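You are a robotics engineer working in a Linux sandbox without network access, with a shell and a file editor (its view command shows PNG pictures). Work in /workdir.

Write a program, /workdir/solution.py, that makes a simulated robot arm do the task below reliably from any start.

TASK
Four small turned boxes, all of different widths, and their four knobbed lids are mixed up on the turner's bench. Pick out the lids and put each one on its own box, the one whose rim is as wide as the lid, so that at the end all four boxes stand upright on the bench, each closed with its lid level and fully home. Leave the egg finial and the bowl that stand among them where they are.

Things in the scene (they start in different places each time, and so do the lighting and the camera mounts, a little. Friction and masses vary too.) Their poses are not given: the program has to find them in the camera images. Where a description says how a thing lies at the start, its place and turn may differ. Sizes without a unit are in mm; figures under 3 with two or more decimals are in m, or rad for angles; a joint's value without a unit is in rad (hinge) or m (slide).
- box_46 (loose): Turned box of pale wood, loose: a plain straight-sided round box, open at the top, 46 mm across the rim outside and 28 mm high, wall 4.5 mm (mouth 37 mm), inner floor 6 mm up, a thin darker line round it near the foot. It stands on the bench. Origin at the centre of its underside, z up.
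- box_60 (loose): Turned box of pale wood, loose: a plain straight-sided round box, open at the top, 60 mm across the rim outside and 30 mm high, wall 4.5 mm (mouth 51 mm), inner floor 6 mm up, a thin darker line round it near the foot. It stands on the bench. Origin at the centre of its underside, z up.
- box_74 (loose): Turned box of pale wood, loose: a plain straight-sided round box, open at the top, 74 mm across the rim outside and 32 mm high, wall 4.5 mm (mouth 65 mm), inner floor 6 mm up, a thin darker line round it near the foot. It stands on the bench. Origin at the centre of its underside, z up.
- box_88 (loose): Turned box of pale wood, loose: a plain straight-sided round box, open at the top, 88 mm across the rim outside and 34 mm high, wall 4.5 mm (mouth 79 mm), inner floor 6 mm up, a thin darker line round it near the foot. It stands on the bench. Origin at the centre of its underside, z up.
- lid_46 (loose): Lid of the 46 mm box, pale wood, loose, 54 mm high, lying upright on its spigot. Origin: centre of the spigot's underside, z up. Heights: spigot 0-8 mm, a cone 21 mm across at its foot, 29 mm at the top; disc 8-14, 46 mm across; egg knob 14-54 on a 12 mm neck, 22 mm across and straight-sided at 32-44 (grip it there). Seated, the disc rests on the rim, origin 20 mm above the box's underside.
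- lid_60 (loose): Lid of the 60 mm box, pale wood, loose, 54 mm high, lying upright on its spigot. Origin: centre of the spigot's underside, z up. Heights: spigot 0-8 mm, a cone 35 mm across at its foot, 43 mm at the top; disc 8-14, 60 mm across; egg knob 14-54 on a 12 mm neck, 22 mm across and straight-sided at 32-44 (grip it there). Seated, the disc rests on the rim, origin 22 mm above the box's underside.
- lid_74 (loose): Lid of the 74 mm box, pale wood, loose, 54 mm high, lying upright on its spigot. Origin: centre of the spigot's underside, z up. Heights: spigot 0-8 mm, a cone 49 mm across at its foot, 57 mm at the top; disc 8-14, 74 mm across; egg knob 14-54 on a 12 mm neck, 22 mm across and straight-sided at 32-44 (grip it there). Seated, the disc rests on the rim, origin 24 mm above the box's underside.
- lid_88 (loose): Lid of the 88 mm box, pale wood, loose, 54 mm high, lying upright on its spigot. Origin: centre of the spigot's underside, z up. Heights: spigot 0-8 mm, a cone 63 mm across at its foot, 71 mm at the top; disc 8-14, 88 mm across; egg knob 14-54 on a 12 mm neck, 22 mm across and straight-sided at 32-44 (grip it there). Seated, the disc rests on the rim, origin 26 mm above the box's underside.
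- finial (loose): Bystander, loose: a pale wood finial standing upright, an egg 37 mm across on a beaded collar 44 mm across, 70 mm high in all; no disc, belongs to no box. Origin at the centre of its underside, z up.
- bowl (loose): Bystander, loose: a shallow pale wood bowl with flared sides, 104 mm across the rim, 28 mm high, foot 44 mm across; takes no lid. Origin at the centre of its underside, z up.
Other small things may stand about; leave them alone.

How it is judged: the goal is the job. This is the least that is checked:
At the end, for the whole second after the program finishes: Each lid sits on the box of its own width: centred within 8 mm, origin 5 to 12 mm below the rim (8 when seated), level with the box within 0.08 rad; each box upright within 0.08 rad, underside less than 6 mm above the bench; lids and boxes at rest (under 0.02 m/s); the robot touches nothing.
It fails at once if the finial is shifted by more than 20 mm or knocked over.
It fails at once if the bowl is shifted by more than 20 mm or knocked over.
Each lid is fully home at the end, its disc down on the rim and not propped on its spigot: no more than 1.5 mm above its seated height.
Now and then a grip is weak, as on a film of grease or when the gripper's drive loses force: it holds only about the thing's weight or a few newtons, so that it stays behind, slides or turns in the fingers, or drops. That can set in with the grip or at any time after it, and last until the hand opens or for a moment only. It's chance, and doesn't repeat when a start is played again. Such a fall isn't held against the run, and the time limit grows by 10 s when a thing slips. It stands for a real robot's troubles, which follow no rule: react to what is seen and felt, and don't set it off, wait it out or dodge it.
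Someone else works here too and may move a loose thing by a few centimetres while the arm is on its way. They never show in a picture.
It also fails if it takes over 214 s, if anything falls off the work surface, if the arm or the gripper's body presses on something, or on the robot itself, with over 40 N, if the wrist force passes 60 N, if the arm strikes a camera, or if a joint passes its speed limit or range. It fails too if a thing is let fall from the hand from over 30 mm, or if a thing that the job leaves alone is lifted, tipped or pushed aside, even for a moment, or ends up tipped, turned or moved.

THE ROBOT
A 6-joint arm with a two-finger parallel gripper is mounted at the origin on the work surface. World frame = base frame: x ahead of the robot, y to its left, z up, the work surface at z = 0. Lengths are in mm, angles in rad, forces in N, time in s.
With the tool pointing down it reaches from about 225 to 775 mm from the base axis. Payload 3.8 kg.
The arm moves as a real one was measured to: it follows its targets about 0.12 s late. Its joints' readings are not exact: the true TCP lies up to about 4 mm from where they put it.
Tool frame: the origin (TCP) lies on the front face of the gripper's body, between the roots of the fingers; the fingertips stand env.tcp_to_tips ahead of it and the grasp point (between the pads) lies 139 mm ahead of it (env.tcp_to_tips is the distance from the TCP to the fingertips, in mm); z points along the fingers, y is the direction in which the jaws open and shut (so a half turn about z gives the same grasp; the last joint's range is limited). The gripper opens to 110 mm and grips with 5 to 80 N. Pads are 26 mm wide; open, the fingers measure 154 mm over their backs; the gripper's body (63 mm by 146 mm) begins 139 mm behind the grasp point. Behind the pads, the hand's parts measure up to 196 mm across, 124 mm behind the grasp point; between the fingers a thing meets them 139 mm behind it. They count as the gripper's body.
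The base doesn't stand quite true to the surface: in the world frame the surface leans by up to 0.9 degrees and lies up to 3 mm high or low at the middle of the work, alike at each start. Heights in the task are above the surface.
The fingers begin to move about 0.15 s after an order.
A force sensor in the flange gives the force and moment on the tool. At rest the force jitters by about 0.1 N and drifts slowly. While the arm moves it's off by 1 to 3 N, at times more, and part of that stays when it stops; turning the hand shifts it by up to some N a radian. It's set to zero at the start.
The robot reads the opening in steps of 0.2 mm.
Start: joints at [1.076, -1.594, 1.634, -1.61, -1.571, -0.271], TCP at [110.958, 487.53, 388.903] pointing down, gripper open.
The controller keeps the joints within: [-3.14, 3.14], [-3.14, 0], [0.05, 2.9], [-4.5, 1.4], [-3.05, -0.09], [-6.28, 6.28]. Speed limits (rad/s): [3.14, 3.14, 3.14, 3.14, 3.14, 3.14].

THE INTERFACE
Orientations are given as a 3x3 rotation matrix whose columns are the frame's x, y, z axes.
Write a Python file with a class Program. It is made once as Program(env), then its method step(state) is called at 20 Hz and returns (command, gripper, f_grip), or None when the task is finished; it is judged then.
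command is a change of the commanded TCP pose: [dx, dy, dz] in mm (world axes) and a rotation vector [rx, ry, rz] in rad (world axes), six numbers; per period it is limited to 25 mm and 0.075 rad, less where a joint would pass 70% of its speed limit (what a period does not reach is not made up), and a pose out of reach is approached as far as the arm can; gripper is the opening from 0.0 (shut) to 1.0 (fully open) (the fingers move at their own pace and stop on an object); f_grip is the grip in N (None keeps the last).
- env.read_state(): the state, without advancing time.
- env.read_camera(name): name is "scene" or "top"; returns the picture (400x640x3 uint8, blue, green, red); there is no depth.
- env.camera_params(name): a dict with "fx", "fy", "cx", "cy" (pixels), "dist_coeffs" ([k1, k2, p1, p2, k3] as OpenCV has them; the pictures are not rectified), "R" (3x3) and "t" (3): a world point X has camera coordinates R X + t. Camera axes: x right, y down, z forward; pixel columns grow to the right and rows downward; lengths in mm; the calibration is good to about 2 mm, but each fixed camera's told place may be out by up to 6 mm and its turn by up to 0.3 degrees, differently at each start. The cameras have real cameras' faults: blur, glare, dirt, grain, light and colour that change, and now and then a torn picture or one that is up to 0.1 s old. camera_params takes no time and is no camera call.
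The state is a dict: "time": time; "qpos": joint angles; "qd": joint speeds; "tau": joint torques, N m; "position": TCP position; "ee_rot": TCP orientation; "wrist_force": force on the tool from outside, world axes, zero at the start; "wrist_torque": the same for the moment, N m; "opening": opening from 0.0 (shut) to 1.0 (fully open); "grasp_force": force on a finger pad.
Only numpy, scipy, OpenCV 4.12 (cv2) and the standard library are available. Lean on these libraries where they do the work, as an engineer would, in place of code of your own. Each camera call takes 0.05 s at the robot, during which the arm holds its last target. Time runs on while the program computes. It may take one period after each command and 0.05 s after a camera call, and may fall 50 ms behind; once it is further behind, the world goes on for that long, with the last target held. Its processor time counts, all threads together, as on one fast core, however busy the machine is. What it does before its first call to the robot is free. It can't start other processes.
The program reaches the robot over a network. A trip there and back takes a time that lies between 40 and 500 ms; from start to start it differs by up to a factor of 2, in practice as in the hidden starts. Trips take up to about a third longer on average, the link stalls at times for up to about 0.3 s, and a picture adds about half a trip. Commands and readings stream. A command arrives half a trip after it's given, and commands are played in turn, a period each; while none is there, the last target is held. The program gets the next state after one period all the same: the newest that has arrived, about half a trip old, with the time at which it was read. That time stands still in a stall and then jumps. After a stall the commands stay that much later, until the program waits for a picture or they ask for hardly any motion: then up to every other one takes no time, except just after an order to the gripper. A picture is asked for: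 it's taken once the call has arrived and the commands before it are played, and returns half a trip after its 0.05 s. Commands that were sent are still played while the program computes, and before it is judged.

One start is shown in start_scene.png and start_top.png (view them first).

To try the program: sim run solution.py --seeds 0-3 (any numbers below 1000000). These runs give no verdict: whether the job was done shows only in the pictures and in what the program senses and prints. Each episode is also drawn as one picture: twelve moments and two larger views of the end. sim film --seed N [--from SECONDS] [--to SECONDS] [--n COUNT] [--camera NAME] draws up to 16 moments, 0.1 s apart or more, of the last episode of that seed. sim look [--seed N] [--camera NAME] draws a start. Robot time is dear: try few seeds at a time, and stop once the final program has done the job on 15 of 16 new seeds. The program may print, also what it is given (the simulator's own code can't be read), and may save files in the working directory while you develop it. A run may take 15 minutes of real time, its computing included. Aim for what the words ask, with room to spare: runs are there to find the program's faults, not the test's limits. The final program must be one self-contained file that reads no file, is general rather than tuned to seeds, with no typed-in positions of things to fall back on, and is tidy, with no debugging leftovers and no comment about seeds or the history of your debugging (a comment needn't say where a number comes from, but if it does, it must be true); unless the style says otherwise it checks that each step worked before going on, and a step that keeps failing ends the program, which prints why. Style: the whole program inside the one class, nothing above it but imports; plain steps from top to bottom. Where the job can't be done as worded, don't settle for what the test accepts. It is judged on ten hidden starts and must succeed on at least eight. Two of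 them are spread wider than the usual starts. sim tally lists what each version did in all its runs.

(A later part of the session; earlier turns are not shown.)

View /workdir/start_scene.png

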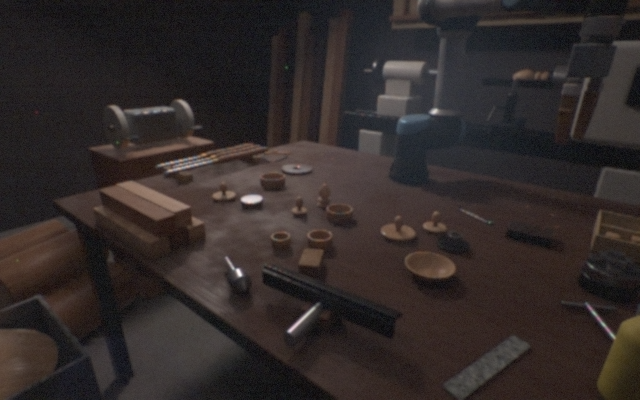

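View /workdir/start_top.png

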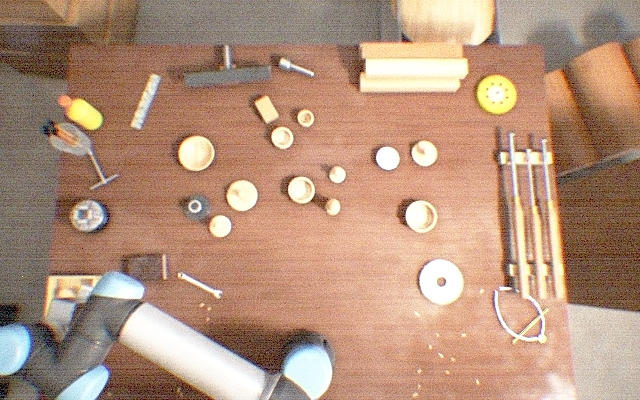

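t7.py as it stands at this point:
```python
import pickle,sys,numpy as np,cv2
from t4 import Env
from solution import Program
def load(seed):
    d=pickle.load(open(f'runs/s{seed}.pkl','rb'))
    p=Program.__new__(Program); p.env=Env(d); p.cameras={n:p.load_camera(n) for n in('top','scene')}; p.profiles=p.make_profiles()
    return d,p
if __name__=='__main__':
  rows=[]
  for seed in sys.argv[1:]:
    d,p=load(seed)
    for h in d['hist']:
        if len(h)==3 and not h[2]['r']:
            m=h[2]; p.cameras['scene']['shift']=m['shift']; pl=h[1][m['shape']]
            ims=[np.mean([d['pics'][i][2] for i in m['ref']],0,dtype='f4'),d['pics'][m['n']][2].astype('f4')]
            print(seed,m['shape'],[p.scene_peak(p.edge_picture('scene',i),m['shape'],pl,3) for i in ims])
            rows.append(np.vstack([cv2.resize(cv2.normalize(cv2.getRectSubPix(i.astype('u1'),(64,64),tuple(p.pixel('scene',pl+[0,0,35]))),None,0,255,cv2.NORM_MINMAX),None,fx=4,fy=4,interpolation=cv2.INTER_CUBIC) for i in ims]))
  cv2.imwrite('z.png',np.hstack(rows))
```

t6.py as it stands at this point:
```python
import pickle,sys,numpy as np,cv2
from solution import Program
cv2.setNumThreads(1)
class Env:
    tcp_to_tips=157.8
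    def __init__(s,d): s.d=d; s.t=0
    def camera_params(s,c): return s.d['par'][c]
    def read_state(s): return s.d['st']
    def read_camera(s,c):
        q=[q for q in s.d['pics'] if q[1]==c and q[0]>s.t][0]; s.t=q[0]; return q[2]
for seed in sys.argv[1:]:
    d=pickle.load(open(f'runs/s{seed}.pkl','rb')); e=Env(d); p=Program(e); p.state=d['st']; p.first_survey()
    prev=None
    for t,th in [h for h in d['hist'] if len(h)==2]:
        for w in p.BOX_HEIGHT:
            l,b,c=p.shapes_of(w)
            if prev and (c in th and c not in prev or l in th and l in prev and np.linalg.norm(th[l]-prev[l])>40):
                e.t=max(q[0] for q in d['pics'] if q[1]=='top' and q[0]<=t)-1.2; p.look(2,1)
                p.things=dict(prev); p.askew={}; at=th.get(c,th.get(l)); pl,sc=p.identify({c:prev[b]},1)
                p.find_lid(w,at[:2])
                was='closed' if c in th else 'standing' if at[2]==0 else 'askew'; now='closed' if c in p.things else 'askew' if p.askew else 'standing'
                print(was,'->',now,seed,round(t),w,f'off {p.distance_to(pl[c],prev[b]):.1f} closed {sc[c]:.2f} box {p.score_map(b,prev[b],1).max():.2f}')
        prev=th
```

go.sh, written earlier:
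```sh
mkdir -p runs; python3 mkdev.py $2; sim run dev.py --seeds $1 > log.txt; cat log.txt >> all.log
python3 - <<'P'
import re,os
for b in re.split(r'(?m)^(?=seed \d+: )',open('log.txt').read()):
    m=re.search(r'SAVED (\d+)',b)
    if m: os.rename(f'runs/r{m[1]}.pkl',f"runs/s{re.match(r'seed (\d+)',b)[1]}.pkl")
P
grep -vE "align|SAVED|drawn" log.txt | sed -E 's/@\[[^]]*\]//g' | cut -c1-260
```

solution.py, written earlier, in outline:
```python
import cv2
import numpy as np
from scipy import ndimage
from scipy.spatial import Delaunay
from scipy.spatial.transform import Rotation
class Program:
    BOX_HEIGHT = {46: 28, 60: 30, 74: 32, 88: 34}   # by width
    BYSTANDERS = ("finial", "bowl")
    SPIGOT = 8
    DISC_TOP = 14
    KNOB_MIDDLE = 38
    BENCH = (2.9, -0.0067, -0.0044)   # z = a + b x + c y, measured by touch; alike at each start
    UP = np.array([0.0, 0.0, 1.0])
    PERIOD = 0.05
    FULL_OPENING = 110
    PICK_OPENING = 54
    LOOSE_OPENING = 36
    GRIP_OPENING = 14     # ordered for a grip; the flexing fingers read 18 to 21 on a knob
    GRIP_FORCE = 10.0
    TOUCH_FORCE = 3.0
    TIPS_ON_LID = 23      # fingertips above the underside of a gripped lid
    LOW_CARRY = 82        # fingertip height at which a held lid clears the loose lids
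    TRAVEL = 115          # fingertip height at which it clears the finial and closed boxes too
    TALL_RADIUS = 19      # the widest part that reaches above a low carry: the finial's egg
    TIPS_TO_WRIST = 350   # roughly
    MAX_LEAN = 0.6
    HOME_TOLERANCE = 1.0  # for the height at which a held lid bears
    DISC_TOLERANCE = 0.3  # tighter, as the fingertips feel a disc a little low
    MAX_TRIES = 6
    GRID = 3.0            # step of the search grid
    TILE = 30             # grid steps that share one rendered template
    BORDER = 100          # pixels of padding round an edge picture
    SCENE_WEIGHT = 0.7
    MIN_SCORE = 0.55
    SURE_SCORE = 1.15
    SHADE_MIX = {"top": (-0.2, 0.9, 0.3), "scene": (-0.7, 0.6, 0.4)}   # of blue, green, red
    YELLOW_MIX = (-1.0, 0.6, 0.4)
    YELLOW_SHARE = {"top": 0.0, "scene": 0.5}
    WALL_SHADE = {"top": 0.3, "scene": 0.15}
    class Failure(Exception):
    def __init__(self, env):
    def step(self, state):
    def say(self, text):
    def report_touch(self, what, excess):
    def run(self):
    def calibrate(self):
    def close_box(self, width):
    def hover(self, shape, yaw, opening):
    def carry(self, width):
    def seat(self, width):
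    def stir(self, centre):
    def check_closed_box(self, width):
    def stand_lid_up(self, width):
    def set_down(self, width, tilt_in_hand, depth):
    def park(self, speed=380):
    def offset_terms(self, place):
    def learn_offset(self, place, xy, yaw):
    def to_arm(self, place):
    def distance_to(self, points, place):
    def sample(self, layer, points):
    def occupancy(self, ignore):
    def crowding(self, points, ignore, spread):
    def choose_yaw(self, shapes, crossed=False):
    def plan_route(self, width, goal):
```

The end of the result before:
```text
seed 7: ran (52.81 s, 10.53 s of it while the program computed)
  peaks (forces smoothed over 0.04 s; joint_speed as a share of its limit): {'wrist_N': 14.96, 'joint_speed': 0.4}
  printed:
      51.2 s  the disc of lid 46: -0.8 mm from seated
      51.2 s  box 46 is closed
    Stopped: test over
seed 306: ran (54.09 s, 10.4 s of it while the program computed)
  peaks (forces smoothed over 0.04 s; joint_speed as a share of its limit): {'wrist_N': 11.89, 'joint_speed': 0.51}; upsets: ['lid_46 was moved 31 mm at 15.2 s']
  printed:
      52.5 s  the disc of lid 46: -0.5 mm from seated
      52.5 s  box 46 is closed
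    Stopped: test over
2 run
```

```bash
cd /workdir; cat > endcrop.py <<'E'
import numpy as np,cv2,re,sys
from t7 import load
rows=[]
for seed in sys.argv[1:]:
    d,p=load(seed); H=[h for h in d['hist'] if len(h)==2]; pl=H[0][1]['box_46']; r=[]
    for q in [q for q in d['pics'] if q[1]=='top'][5::2]:
        r.append(cv2.resize(cv2.getRectSubPix(q[2],(36,36),tuple(p.pixel('top',pl+[0,0,30]))),None,fx=6,fy=6,interpolation=cv2.INTER_CUBIC))
    rows.append(np.hstack((r+[r[0]*0]*6)[:6]))
cv2.imwrite('z.png',np.vstack(rows))
E
sed -i 's/\[-11,-5\]/[-15,-6]/; s/        raise s.Failure(.test over.)/        yield from s.park(); s.survey(); raise s.Failure("test over")/' m6.py; bash go.sh 7,306 m6.py; python3 endcrop.py 7 306
```

View /workdir/z.png

```text
seed 7: ran (56.27 s, 11.06 s of it while the program computed)
  peaks (forces smoothed over 0.04 s; joint_speed as a share of its limit): {'wrist_N': 11.7, 'joint_speed': 0.4}
  printed:
      51.2 s  the disc of lid 46: -0.7 mm from seated
      51.2 s  box 46 is closed
    Stopped: test over
seed 306: ran (57.56 s, 10.61 s of it while the program computed)
  peaks (forces smoothed over 0.04 s; joint_speed as a share of its limit): {'wrist_N': 12.52, 'joint_speed': 0.52}; upsets: ['lid_46 was moved 31 mm at 15.0 s']
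  printed:
      52.2 s  the disc of lid 46: -0.5 mm from seated
      52.2 s  box 46 is closed
    Stopped: test over
2 run
```

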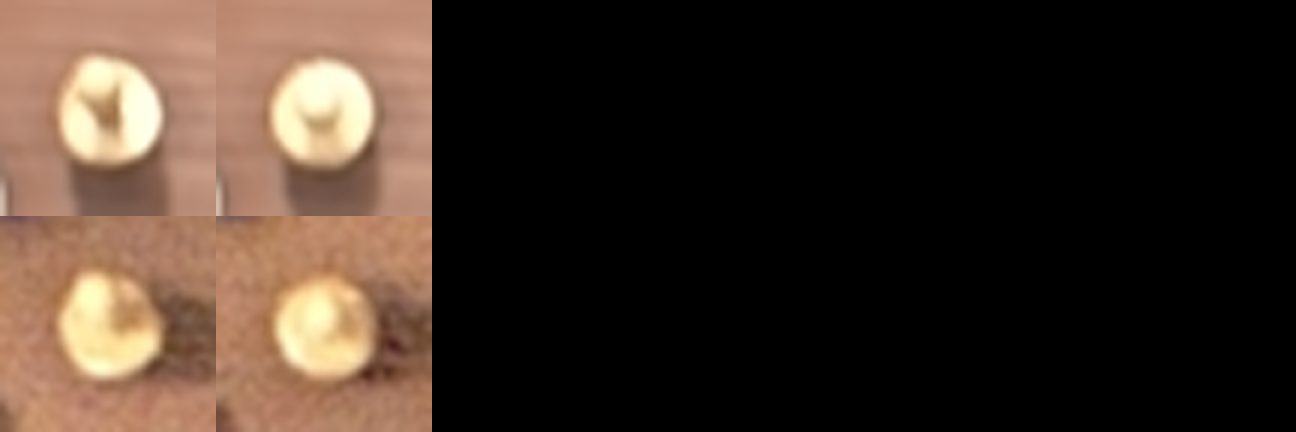

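```bash
cd /workdir; python3 - <<'E'
import pickle,sys,numpy as np
sys.argv=sys.argv[:1]
from t6 import Env
from solution import Program
d=pickle.load(open('runs/s7.pkl','rb')); e=Env(d); p=Program(e); p.state=d['st']; p.first_survey()
t,th=[h for h in d['hist'] if 'closed_46' in h[1]][0]; p.things=dict(th); e.t=max(q[0] for q in d['pics'] if q[1]=='top' and q[0]<=t)-1.0
p.survey(left=(46,th['closed_46'][:2]),may_be_seated=False); print(p.askew,p.things['lid_46'],p.things['box_46'])
E
awk 'length>110{print FNR": "length}' solution.py; md5sum solution.py; sim run solution.py --seeds 400-407 | tee f4.log | grep -vE "is closed|drawn"
```

```text
{'lid_46': array([0.29480718, 0.11792287, 0.94825256])} [445.37269947  86.84907979  24.72446412] [451.5  88.5   0. ]
5a5f426c031a1fd446758372d3e43842  solution.py
seed 400: ran (117.04 s, 12.1 s of it while the program computed)
  peaks (forces smoothed over 0.04 s; joint_speed as a share of its limit): {'wrist_N': 16.47, 'joint_speed': 0.4}
  printed:
      46.5 s  lid 88: -0.2 mm from seated
      70.1 s  lid 74: -0.2 mm from seated
      90.1 s  lid 60: -0.0 mm from seated
     109.7 s  lid 46: -0.0 mm from seated
     114.9 s  all four boxes are closed
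seed 401: ran (113.05 s, 12.23 s of it while the program computed)
  peaks (forces smoothed over 0.04 s; joint_speed as a share of its limit): {'wrist_N': 16.74, 'joint_speed': 0.4}; upsets: ['lid_46 was moved 19 mm at 29.4 s']
  printed:
      41.3 s  lid 88: -0.3 mm from seated
      61.5 s  lid 74: -0.2 mm from seated
      73.7 s  the grip is weak
      83.3 s  lid 60: +0.1 mm from seated
      95.0 s  the grip is weak
     105.5 s  lid 46: -0.2 mm from seated
     110.9 s  all four boxes are closed
seed 402: ran (109.77 s, 12.66 s of it while the program computed)
  peaks (forces smoothed over 0.04 s; joint_speed as a share of its limit): {'wrist_N': 14.75, 'joint_speed': 0.48}; upsets: ['lid_46 was moved 20 mm at 15.1 s']
  printed:
      44.3 s  lid 88: -0.2 mm from seated
      63.0 s  lid 74: +0.0 mm from seated
      84.0 s  lid 60: -0.4 mm from seated
     102.8 s  lid 46: -0.1 mm from seated
     107.7 s  all four boxes are closed
seed 403: ran (109.31 s, 12.51 s of it while the program computed)
  peaks (forces smoothed over 0.04 s; joint_speed as a share of its limit): {'wrist_N': 19.06, 'joint_speed': 0.42}; upsets: ['lid_46 was moved 28 mm at 14.4 s']
  printed:
      41.0 s  lid 88: -0.4 mm from seated
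      51.4 s  the grip is weak
      63.4 s  lid 74: +0.1 mm from seated
      82.7 s  lid 60: -0.2 mm from seated
     103.1 s  lid 46: -0.3 mm from seated
     107.2 s  all four boxes are closed
seed 404: ran (102.94 s, 12.43 s of it while the program computed)
  peaks (forces smoothed over 0.04 s; joint_speed as a share of its limit): {'wrist_N': 15.79, 'joint_speed': 0.47}; upsets: ['lid_46 was moved 27 mm at 16.5 s']
  printed:
      38.8 s  lid 88: -0.4 mm from seated
      59.3 s  lid 74: -0.1 mm from seated
      77.0 s  lid 60: -0.2 mm from seated
      96.5 s  lid 46: -0.6 mm from seated
     100.9 s  all four boxes are closed
seed 405: ran (114.26 s, 12.54 s of it while the program computed)
  peaks (forces smoothed over 0.04 s; joint_speed as a share of its limit): {'wrist_N': 17.59, 'joint_speed': 0.4}
  printed:
      36.7 s  lid 88: -0.1 mm from seated
      55.4 s  lid 74: +0.0 mm from seated
      73.8 s  lid 60: -0.3 mm from seated
      90.7 s  lid 46: +2.3 mm from seated
     112.7 s  the disc of lid 46: -1.4 mm from seated
     112.7 s  all four boxes are closed
seed 406: ran (98.94 s, 12.27 s of it while the program computed)
  peaks (forces smoothed over 0.04 s; joint_speed as a share of its limit): {'wrist_N': 17.08, 'joint_speed': 0.49}
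  printed:
      38.0 s  lid 88: -0.3 mm from seated
      58.6 s  lid 74: -0.0 mm from seated
      75.1 s  lid 60: -0.3 mm from seated
      92.4 s  lid 46: -0.3 mm from seated
      96.8 s  all four boxes are closed
seed 407: ran (114.82 s, 12.22 s of it while the program computed)
  peaks (forces smoothed over 0.04 s; joint_speed as a share of its limit): {'wrist_N': 15.64, 'joint_speed': 0.44}
  printed:
      42.3 s  lid 88: -0.3 mm from seated
      65.3 s  lid 74: -0.4 mm from seated
      85.9 s  lid 60: -0.2 mm from seated
     107.7 s  lid 46: -0.1 mm from seated
     112.8 s  all four boxes are closed
8 run
```

```bash
cd /workdir; sim run solution.py --seeds 408-415 | tee f5.log | grep -vE "is closed|drawn"; python3 - <<'E'
import re,cv2,numpy as np
F=re.findall(r'picture: (\S+)',open('f4.log').read()+open('f5.log').read())
for k in(0,1):
    cv2.imwrite(f'end{k}.png',np.vstack([np.hstack([cv2.resize(cv2.imread(f)[-330:-110,700:1180],None,fx=1.9,fy=1.9,interpolation=cv2.INTER_CUBIC) for f in F[i:i+2]]) for i in range(8*k,8*k+8,2)]))
E
sim tally | tail -12; md5sum solution.py
```

View /workdir/end0.png

View /workdir/end1.png

```text
seed 408: ran (118.71 s, 12.68 s of it while the program computed)
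  peaks (forces smoothed over 0.04 s; joint_speed as a share of its limit): {'wrist_N': 15.08, 'joint_speed': 0.4}; upsets: ['lid_46 was moved 26 mm at 14.0 s']
  printed:
      38.4 s  lid 88: -0.3 mm from seated
      54.0 s  box_74 seems to have been moved
      67.9 s  lid 74: -0.6 mm from seated
      92.0 s  lid 60: -0.1 mm from seated
     112.0 s  lid 46: -0.3 mm from seated
     116.7 s  all four boxes are closed
seed 409: ran (108.85 s, 12.14 s of it while the program computed)
  peaks (forces smoothed over 0.04 s; joint_speed as a share of its limit): {'wrist_N': 18.65, 'joint_speed': 0.49}
  printed:
      42.4 s  lid 88: -0.3 mm from seated
      60.4 s  lid 74: +0.0 mm from seated
      72.0 s  the grip is weak
      82.5 s  lid 60: +0.1 mm from seated
     101.5 s  lid 46: -0.2 mm from seated
     106.8 s  all four boxes are closed
seed 410: ran (115.68 s, 12.72 s of it while the program computed)
  peaks (forces smoothed over 0.04 s; joint_speed as a share of its limit): {'wrist_N': 16.12, 'joint_speed': 0.47}
  printed:
      46.6 s  lid 88: -0.4 mm from seated
      68.1 s  lid 74: +0.0 mm from seated
      86.5 s  lid 60: -0.2 mm from seated
     108.9 s  lid 46: -0.0 mm from seated
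     113.6 s  all four boxes are closed
seed 411: ran (104.55 s, 12.03 s of it while the program computed)
  peaks (forces smoothed over 0.04 s; joint_speed as a share of its limit): {'wrist_N': 15.79, 'joint_speed': 0.48}; upsets: ['lid_46 was moved 29 mm at 14.2 s']
  printed:
      40.0 s  lid 88: -0.3 mm from seated
      60.8 s  lid 74: -0.4 mm from seated
      79.5 s  lid 60: -0.4 mm from seated
      97.9 s  lid 46: -0.0 mm from seated
     102.5 s  all four boxes are closed
seed 412: ran (110.57 s, 12.05 s of it while the program computed)
  peaks (forces smoothed over 0.04 s; joint_speed as a share of its limit): {'wrist_N': 14.56, 'joint_speed': 0.4}
  printed:
      39.6 s  lid 88: -0.1 mm from seated
      50.6 s  the grip is weak
      62.2 s  lid 74: -0.3 mm from seated
      81.3 s  lid 60: -0.6 mm from seated
     103.3 s  lid 46: -0.5 mm from seated
     108.5 s  all four boxes are closed
seed 413: ran (113.99 s, 12.26 s of it while the program computed)
  peaks (forces smoothed over 0.04 s; joint_speed as a share of its limit): {'wrist_N': 13.36, 'joint_speed': 0.42}; upsets: ['lid_46 was moved 29 mm at 14.2 s']
  printed:
      39.7 s  lid 88: -0.2 mm from seated
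      59.3 s  lid 74: -0.3 mm from seated
      77.2 s  lid 60: -0.4 mm from seated
      96.8 s  lid 46: nothing felt
     112.3 s  the disc of lid 46: -1.7 mm from seated
     112.3 s  all four boxes are closed
seed 414: ran (107.53 s, 11.89 s of it while the program computed)
  peaks (forces smoothed over 0.04 s; joint_speed as a share of its limit): {'wrist_N': 15.05, 'joint_speed': 0.4}
  printed:
      40.5 s  lid 88: -0.3 mm from seated
      59.0 s  lid 74: -0.3 mm from seated
      80.0 s  lid 60: -0.1 mm from seated
     100.1 s  lid 46: -0.4 mm from seated
     105.5 s  all four boxes are closed
seed 415: ran (117.73 s, 12.03 s of it while the program computed)
  peaks (forces smoothed over 0.04 s; joint_speed as a share of its limit): {'wrist_N': 19.6, 'joint_speed': 0.47}
  printed:
      42.3 s  lid 88: -0.2 mm from seated
      64.2 s  lid 74: -0.1 mm from seated
      88.1 s  lid 60: +0.1 mm from seated
     110.1 s  lid 46: -0.2 mm from seated
     115.6 s  all four boxes are closed
8 run
version 8, dev.py: 2 runs, on seeds 1,7; peak wrist force 17 N, highest fall 12 mm, largest shift of a thing to be left alone 0 mm
version 9, dev.py: 8 runs, on seeds 1,24-30; peak wrist force 21 N, highest fall 28 mm, largest shift of a thing to be left alone 0 mm
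version 10, dev.py: 2 runs, on seeds 2,26; peak wrist force 18 N, highest fall 0 mm, largest shift of a thing to be left alone 0 mm
version 11, solution.py: 8 runs, on seeds 100-107; peak wrist force 22 N, highest fall 27 mm, largest shift of a thing to be left alone 0 mm
version 12, solution.py: 8 runs, on seeds 200-207; peak wrist force 23 N, highest fall 0 mm, largest shift of a thing to be left alone 0 mm
version 13, dev.py: 4 runs, on seeds 200,203-204,206; peak wrist force 20 N, highest fall 0 mm, largest shift of a thing to be left alone 0 mm
version 14, dev.py: 2 runs, on seeds 2,103; peak wrist force 2 N, highest fall 0 mm, largest shift of a thing to be left alone 0 mm
version 15, solution.py: 8 runs, on seeds 300-307; peak wrist force 21 N, highest fall 1 mm, largest shift of a thing to be left alone 0 mm
version 16, dev.py: 1 runs, on seeds 306; peak wrist force 13 N, highest fall 0 mm, largest shift of a thing to be left alone 0 mm
version 17, dev.py: 2 runs, on seeds 7,306; peak wrist force 15 N, highest fall 0 mm, largest shift of a thing to be left alone 0 mm
version 18, dev.py: 2 runs, on seeds 7,306; peak wrist force 12 N, highest fall 0 mm, largest shift of a thing to be left alone 0 mm
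version 19, solution.py as it stands: 16 runs, on seeds 400-415; peak wrist force 20 N, highest fall 0 mm, largest shift of a thing to be left alone 0 mm
5a5f426c031a1fd446758372d3e43842  solution.py
```

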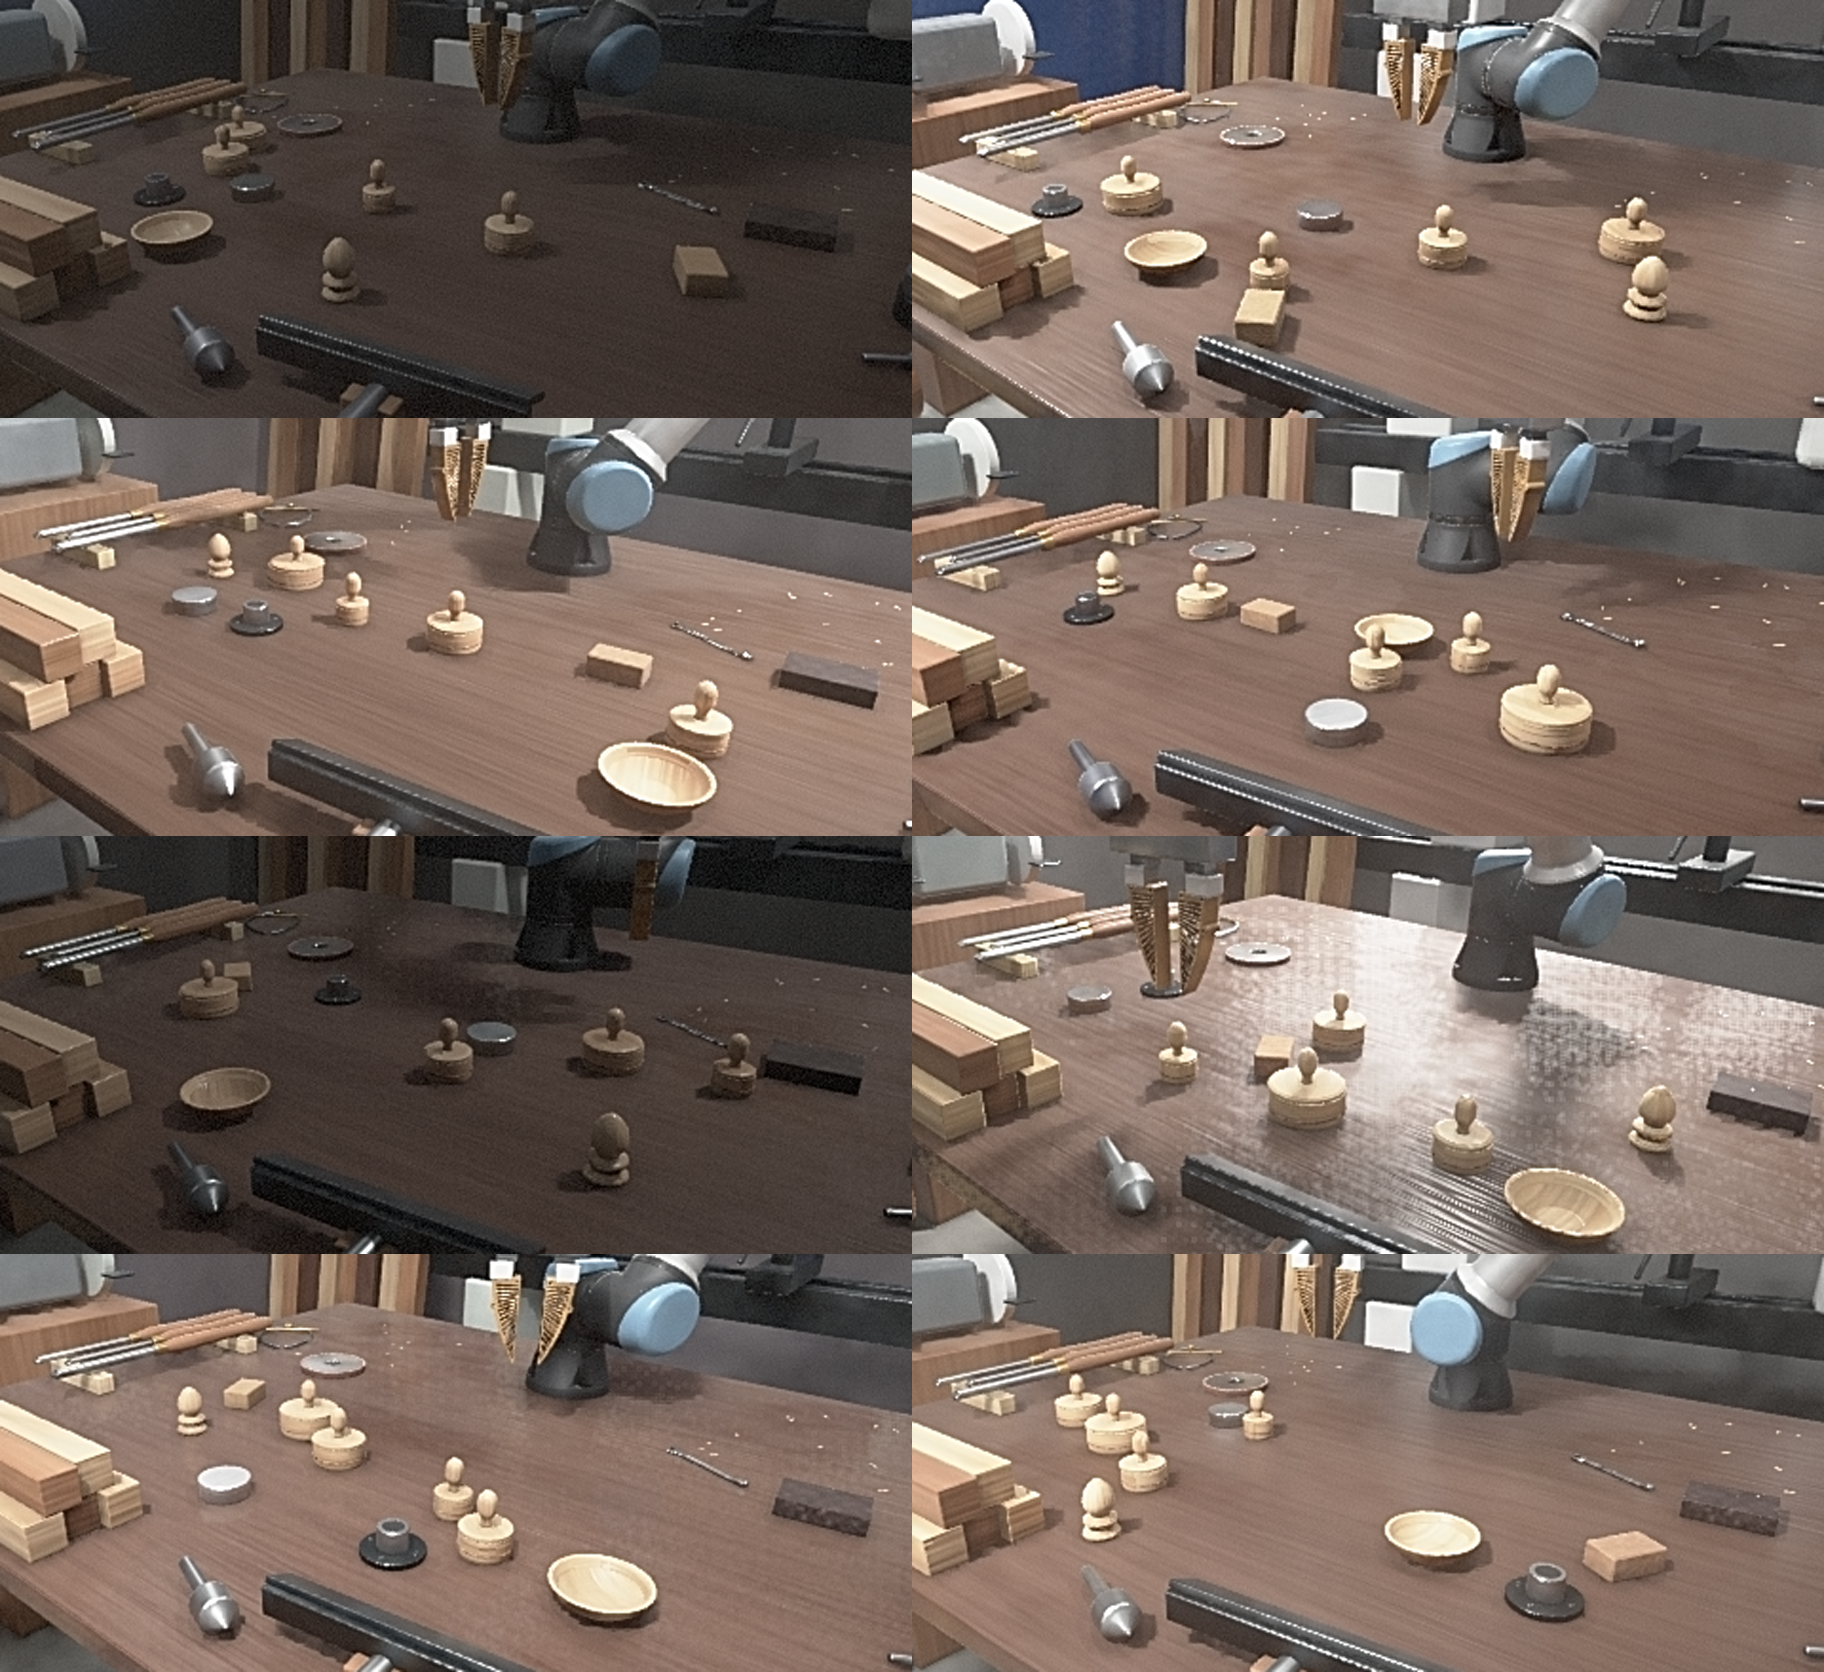

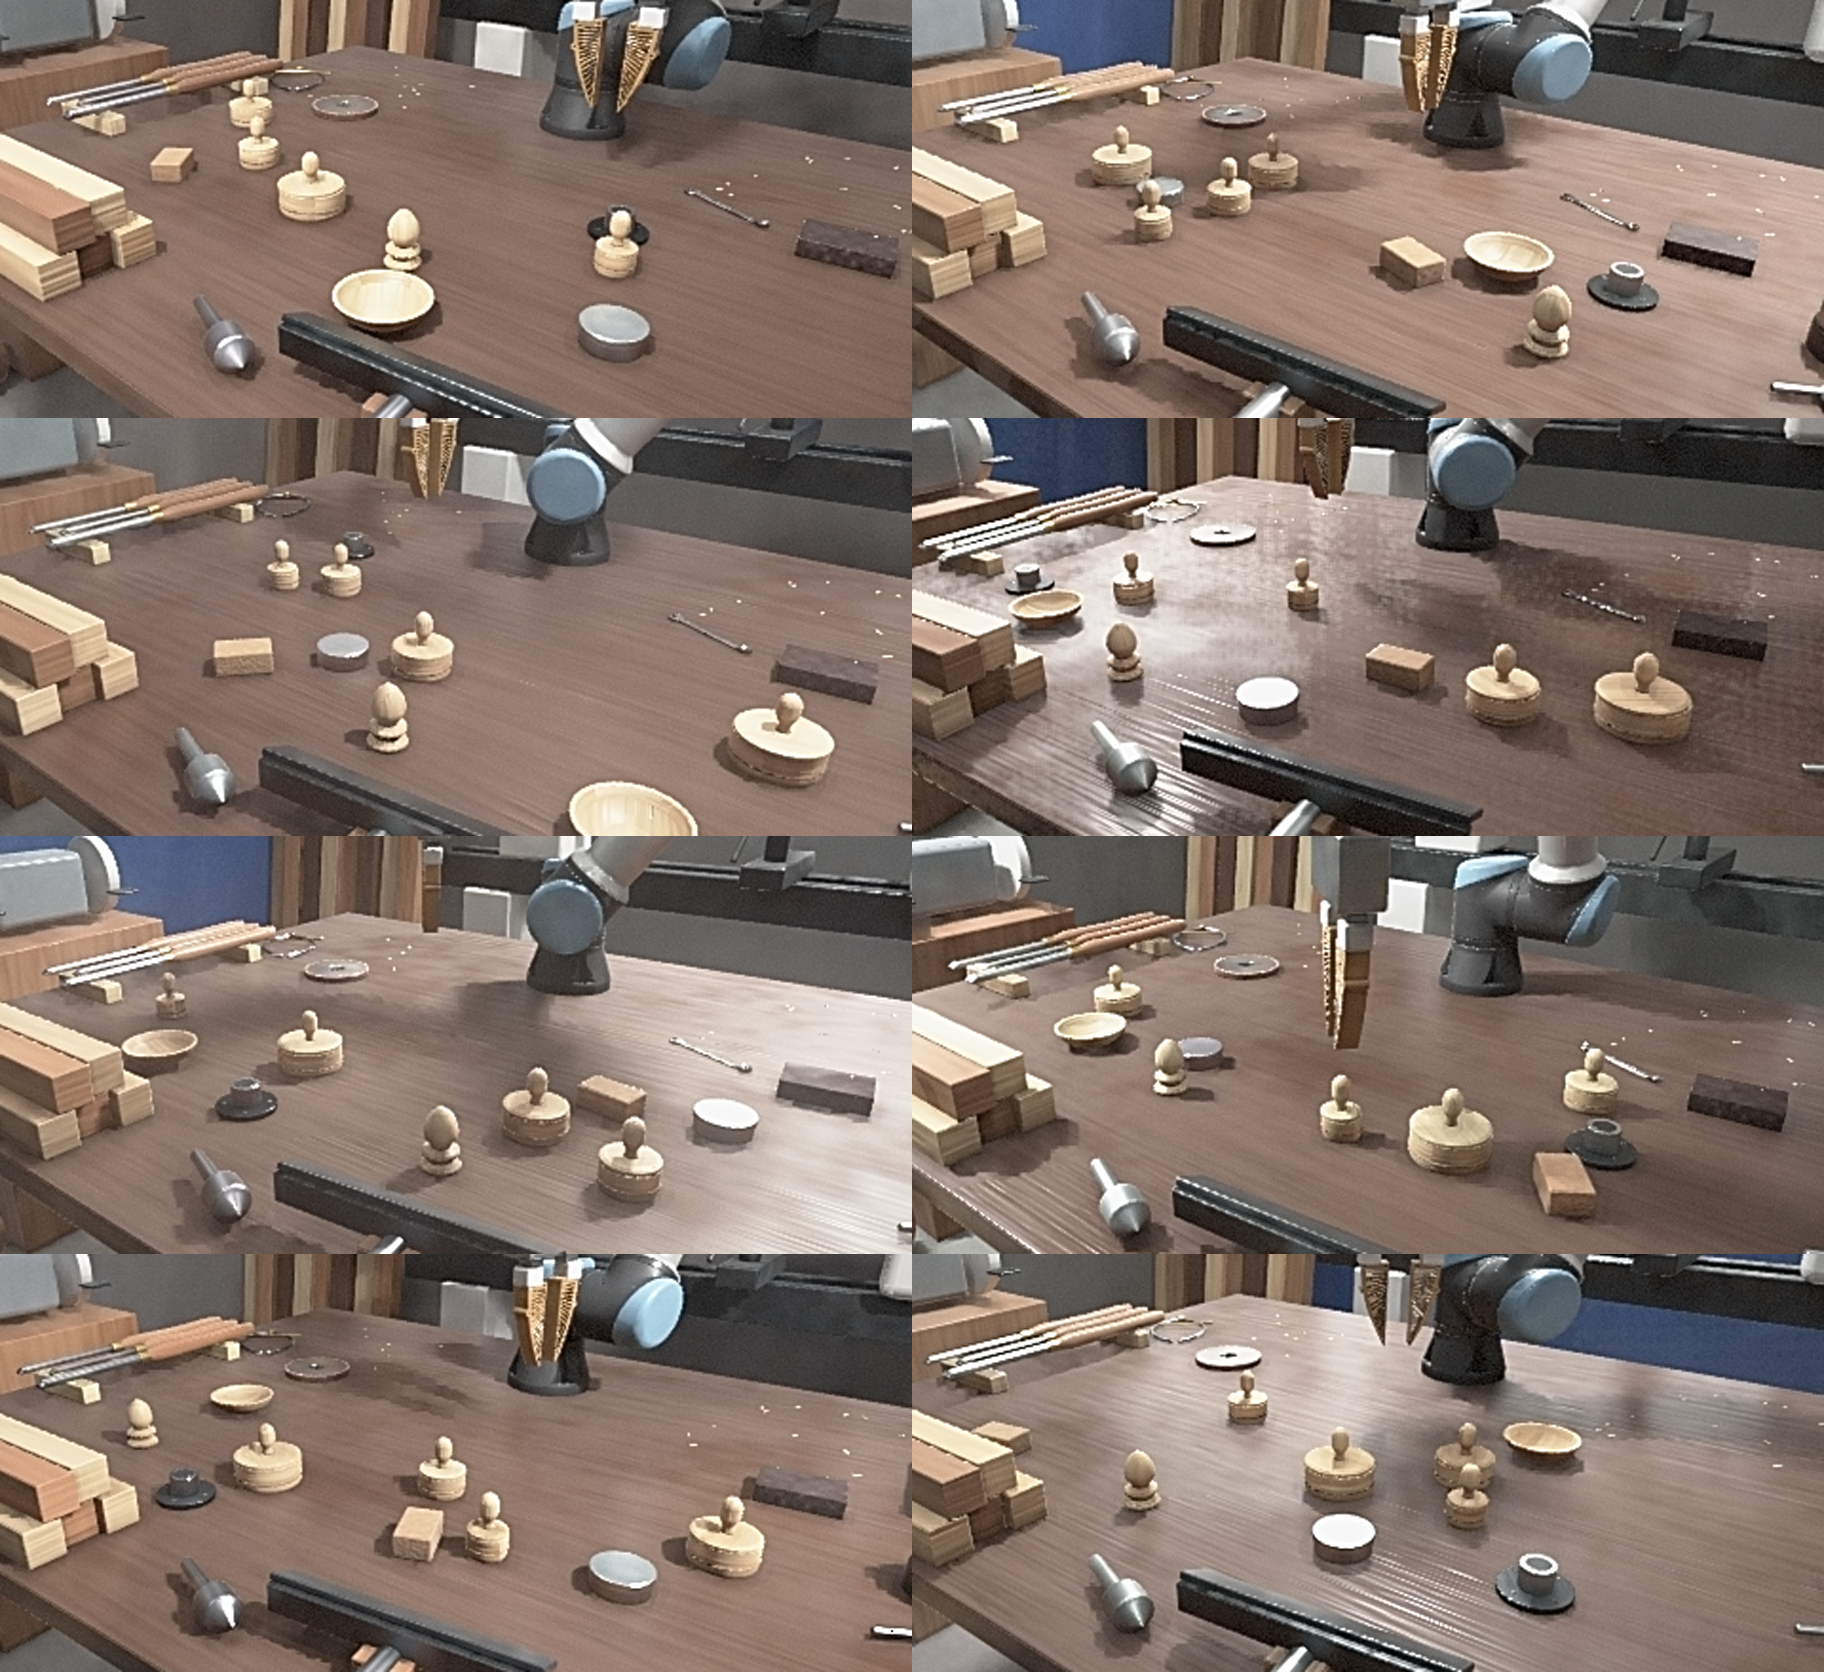

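```bash
cd /workdir; sim tally | head -9; grep -nE "print\(|open\(|seed|pickle|debug" solution.py; grep -nE "^[a-zA-Z]" solution.py; wc -l solution.py; python3 - <<'E'
import re
s=open('solution.py').read()
print([n for n in re.findall(r'def (\w+)',s)+re.findall(r'(?m)^    ([A-Z_]+) =',s) if len(re.findall(r'\b'+n+r'\b',s))<2])
E
grep -c "grip is weak" f4.log f5.log; grep -c upsets f4.log f5.log
```

```text
versions 1-7: 40 runs
version 8, dev.py: 2 runs, on seeds 1,7; peak wrist force 17 N, highest fall 12 mm, largest shift of a thing to be left alone 0 mm
version 9, dev.py: 8 runs, on seeds 1,24-30; peak wrist force 21 N, highest fall 28 mm, largest shift of a thing to be left alone 0 mm
version 10, dev.py: 2 runs, on seeds 2,26; peak wrist force 18 N, highest fall 0 mm, largest shift of a thing to be left alone 0 mm
version 11, solution.py: 8 runs, on seeds 100-107; peak wrist force 22 N, highest fall 27 mm, largest shift of a thing to be left alone 0 mm
version 12, solution.py: 8 runs, on seeds 200-207; peak wrist force 23 N, highest fall 0 mm, largest shift of a thing to be left alone 0 mm
version 13, dev.py: 4 runs, on seeds 200,203-204,206; peak wrist force 20 N, highest fall 0 mm, largest shift of a thing to be left alone 0 mm
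version 14, dev.py: 2 runs, on seeds 2,103; peak wrist force 2 N, highest fall 0 mm, largest shift of a thing to be left alone 0 mm
version 15, solution.py: 8 runs, on seeds 300-307; peak wrist force 21 N, highest fall 1 mm, largest shift of a thing to be left alone 0 mm
82:            print("Stopped:", failure)
89:        print(f"{self.state['time']:6.1f} s  {text}")
1:import cv2
2:import numpy as np
3:from scipy import ndimage
4:from scipy.spatial import Delaunay
5:from scipy.spatial.transform import Rotation
8:class Program:
865 solution.py
['__init__']
f4.log:3
f5.log:2
f4.log:4
f5.log:3
```

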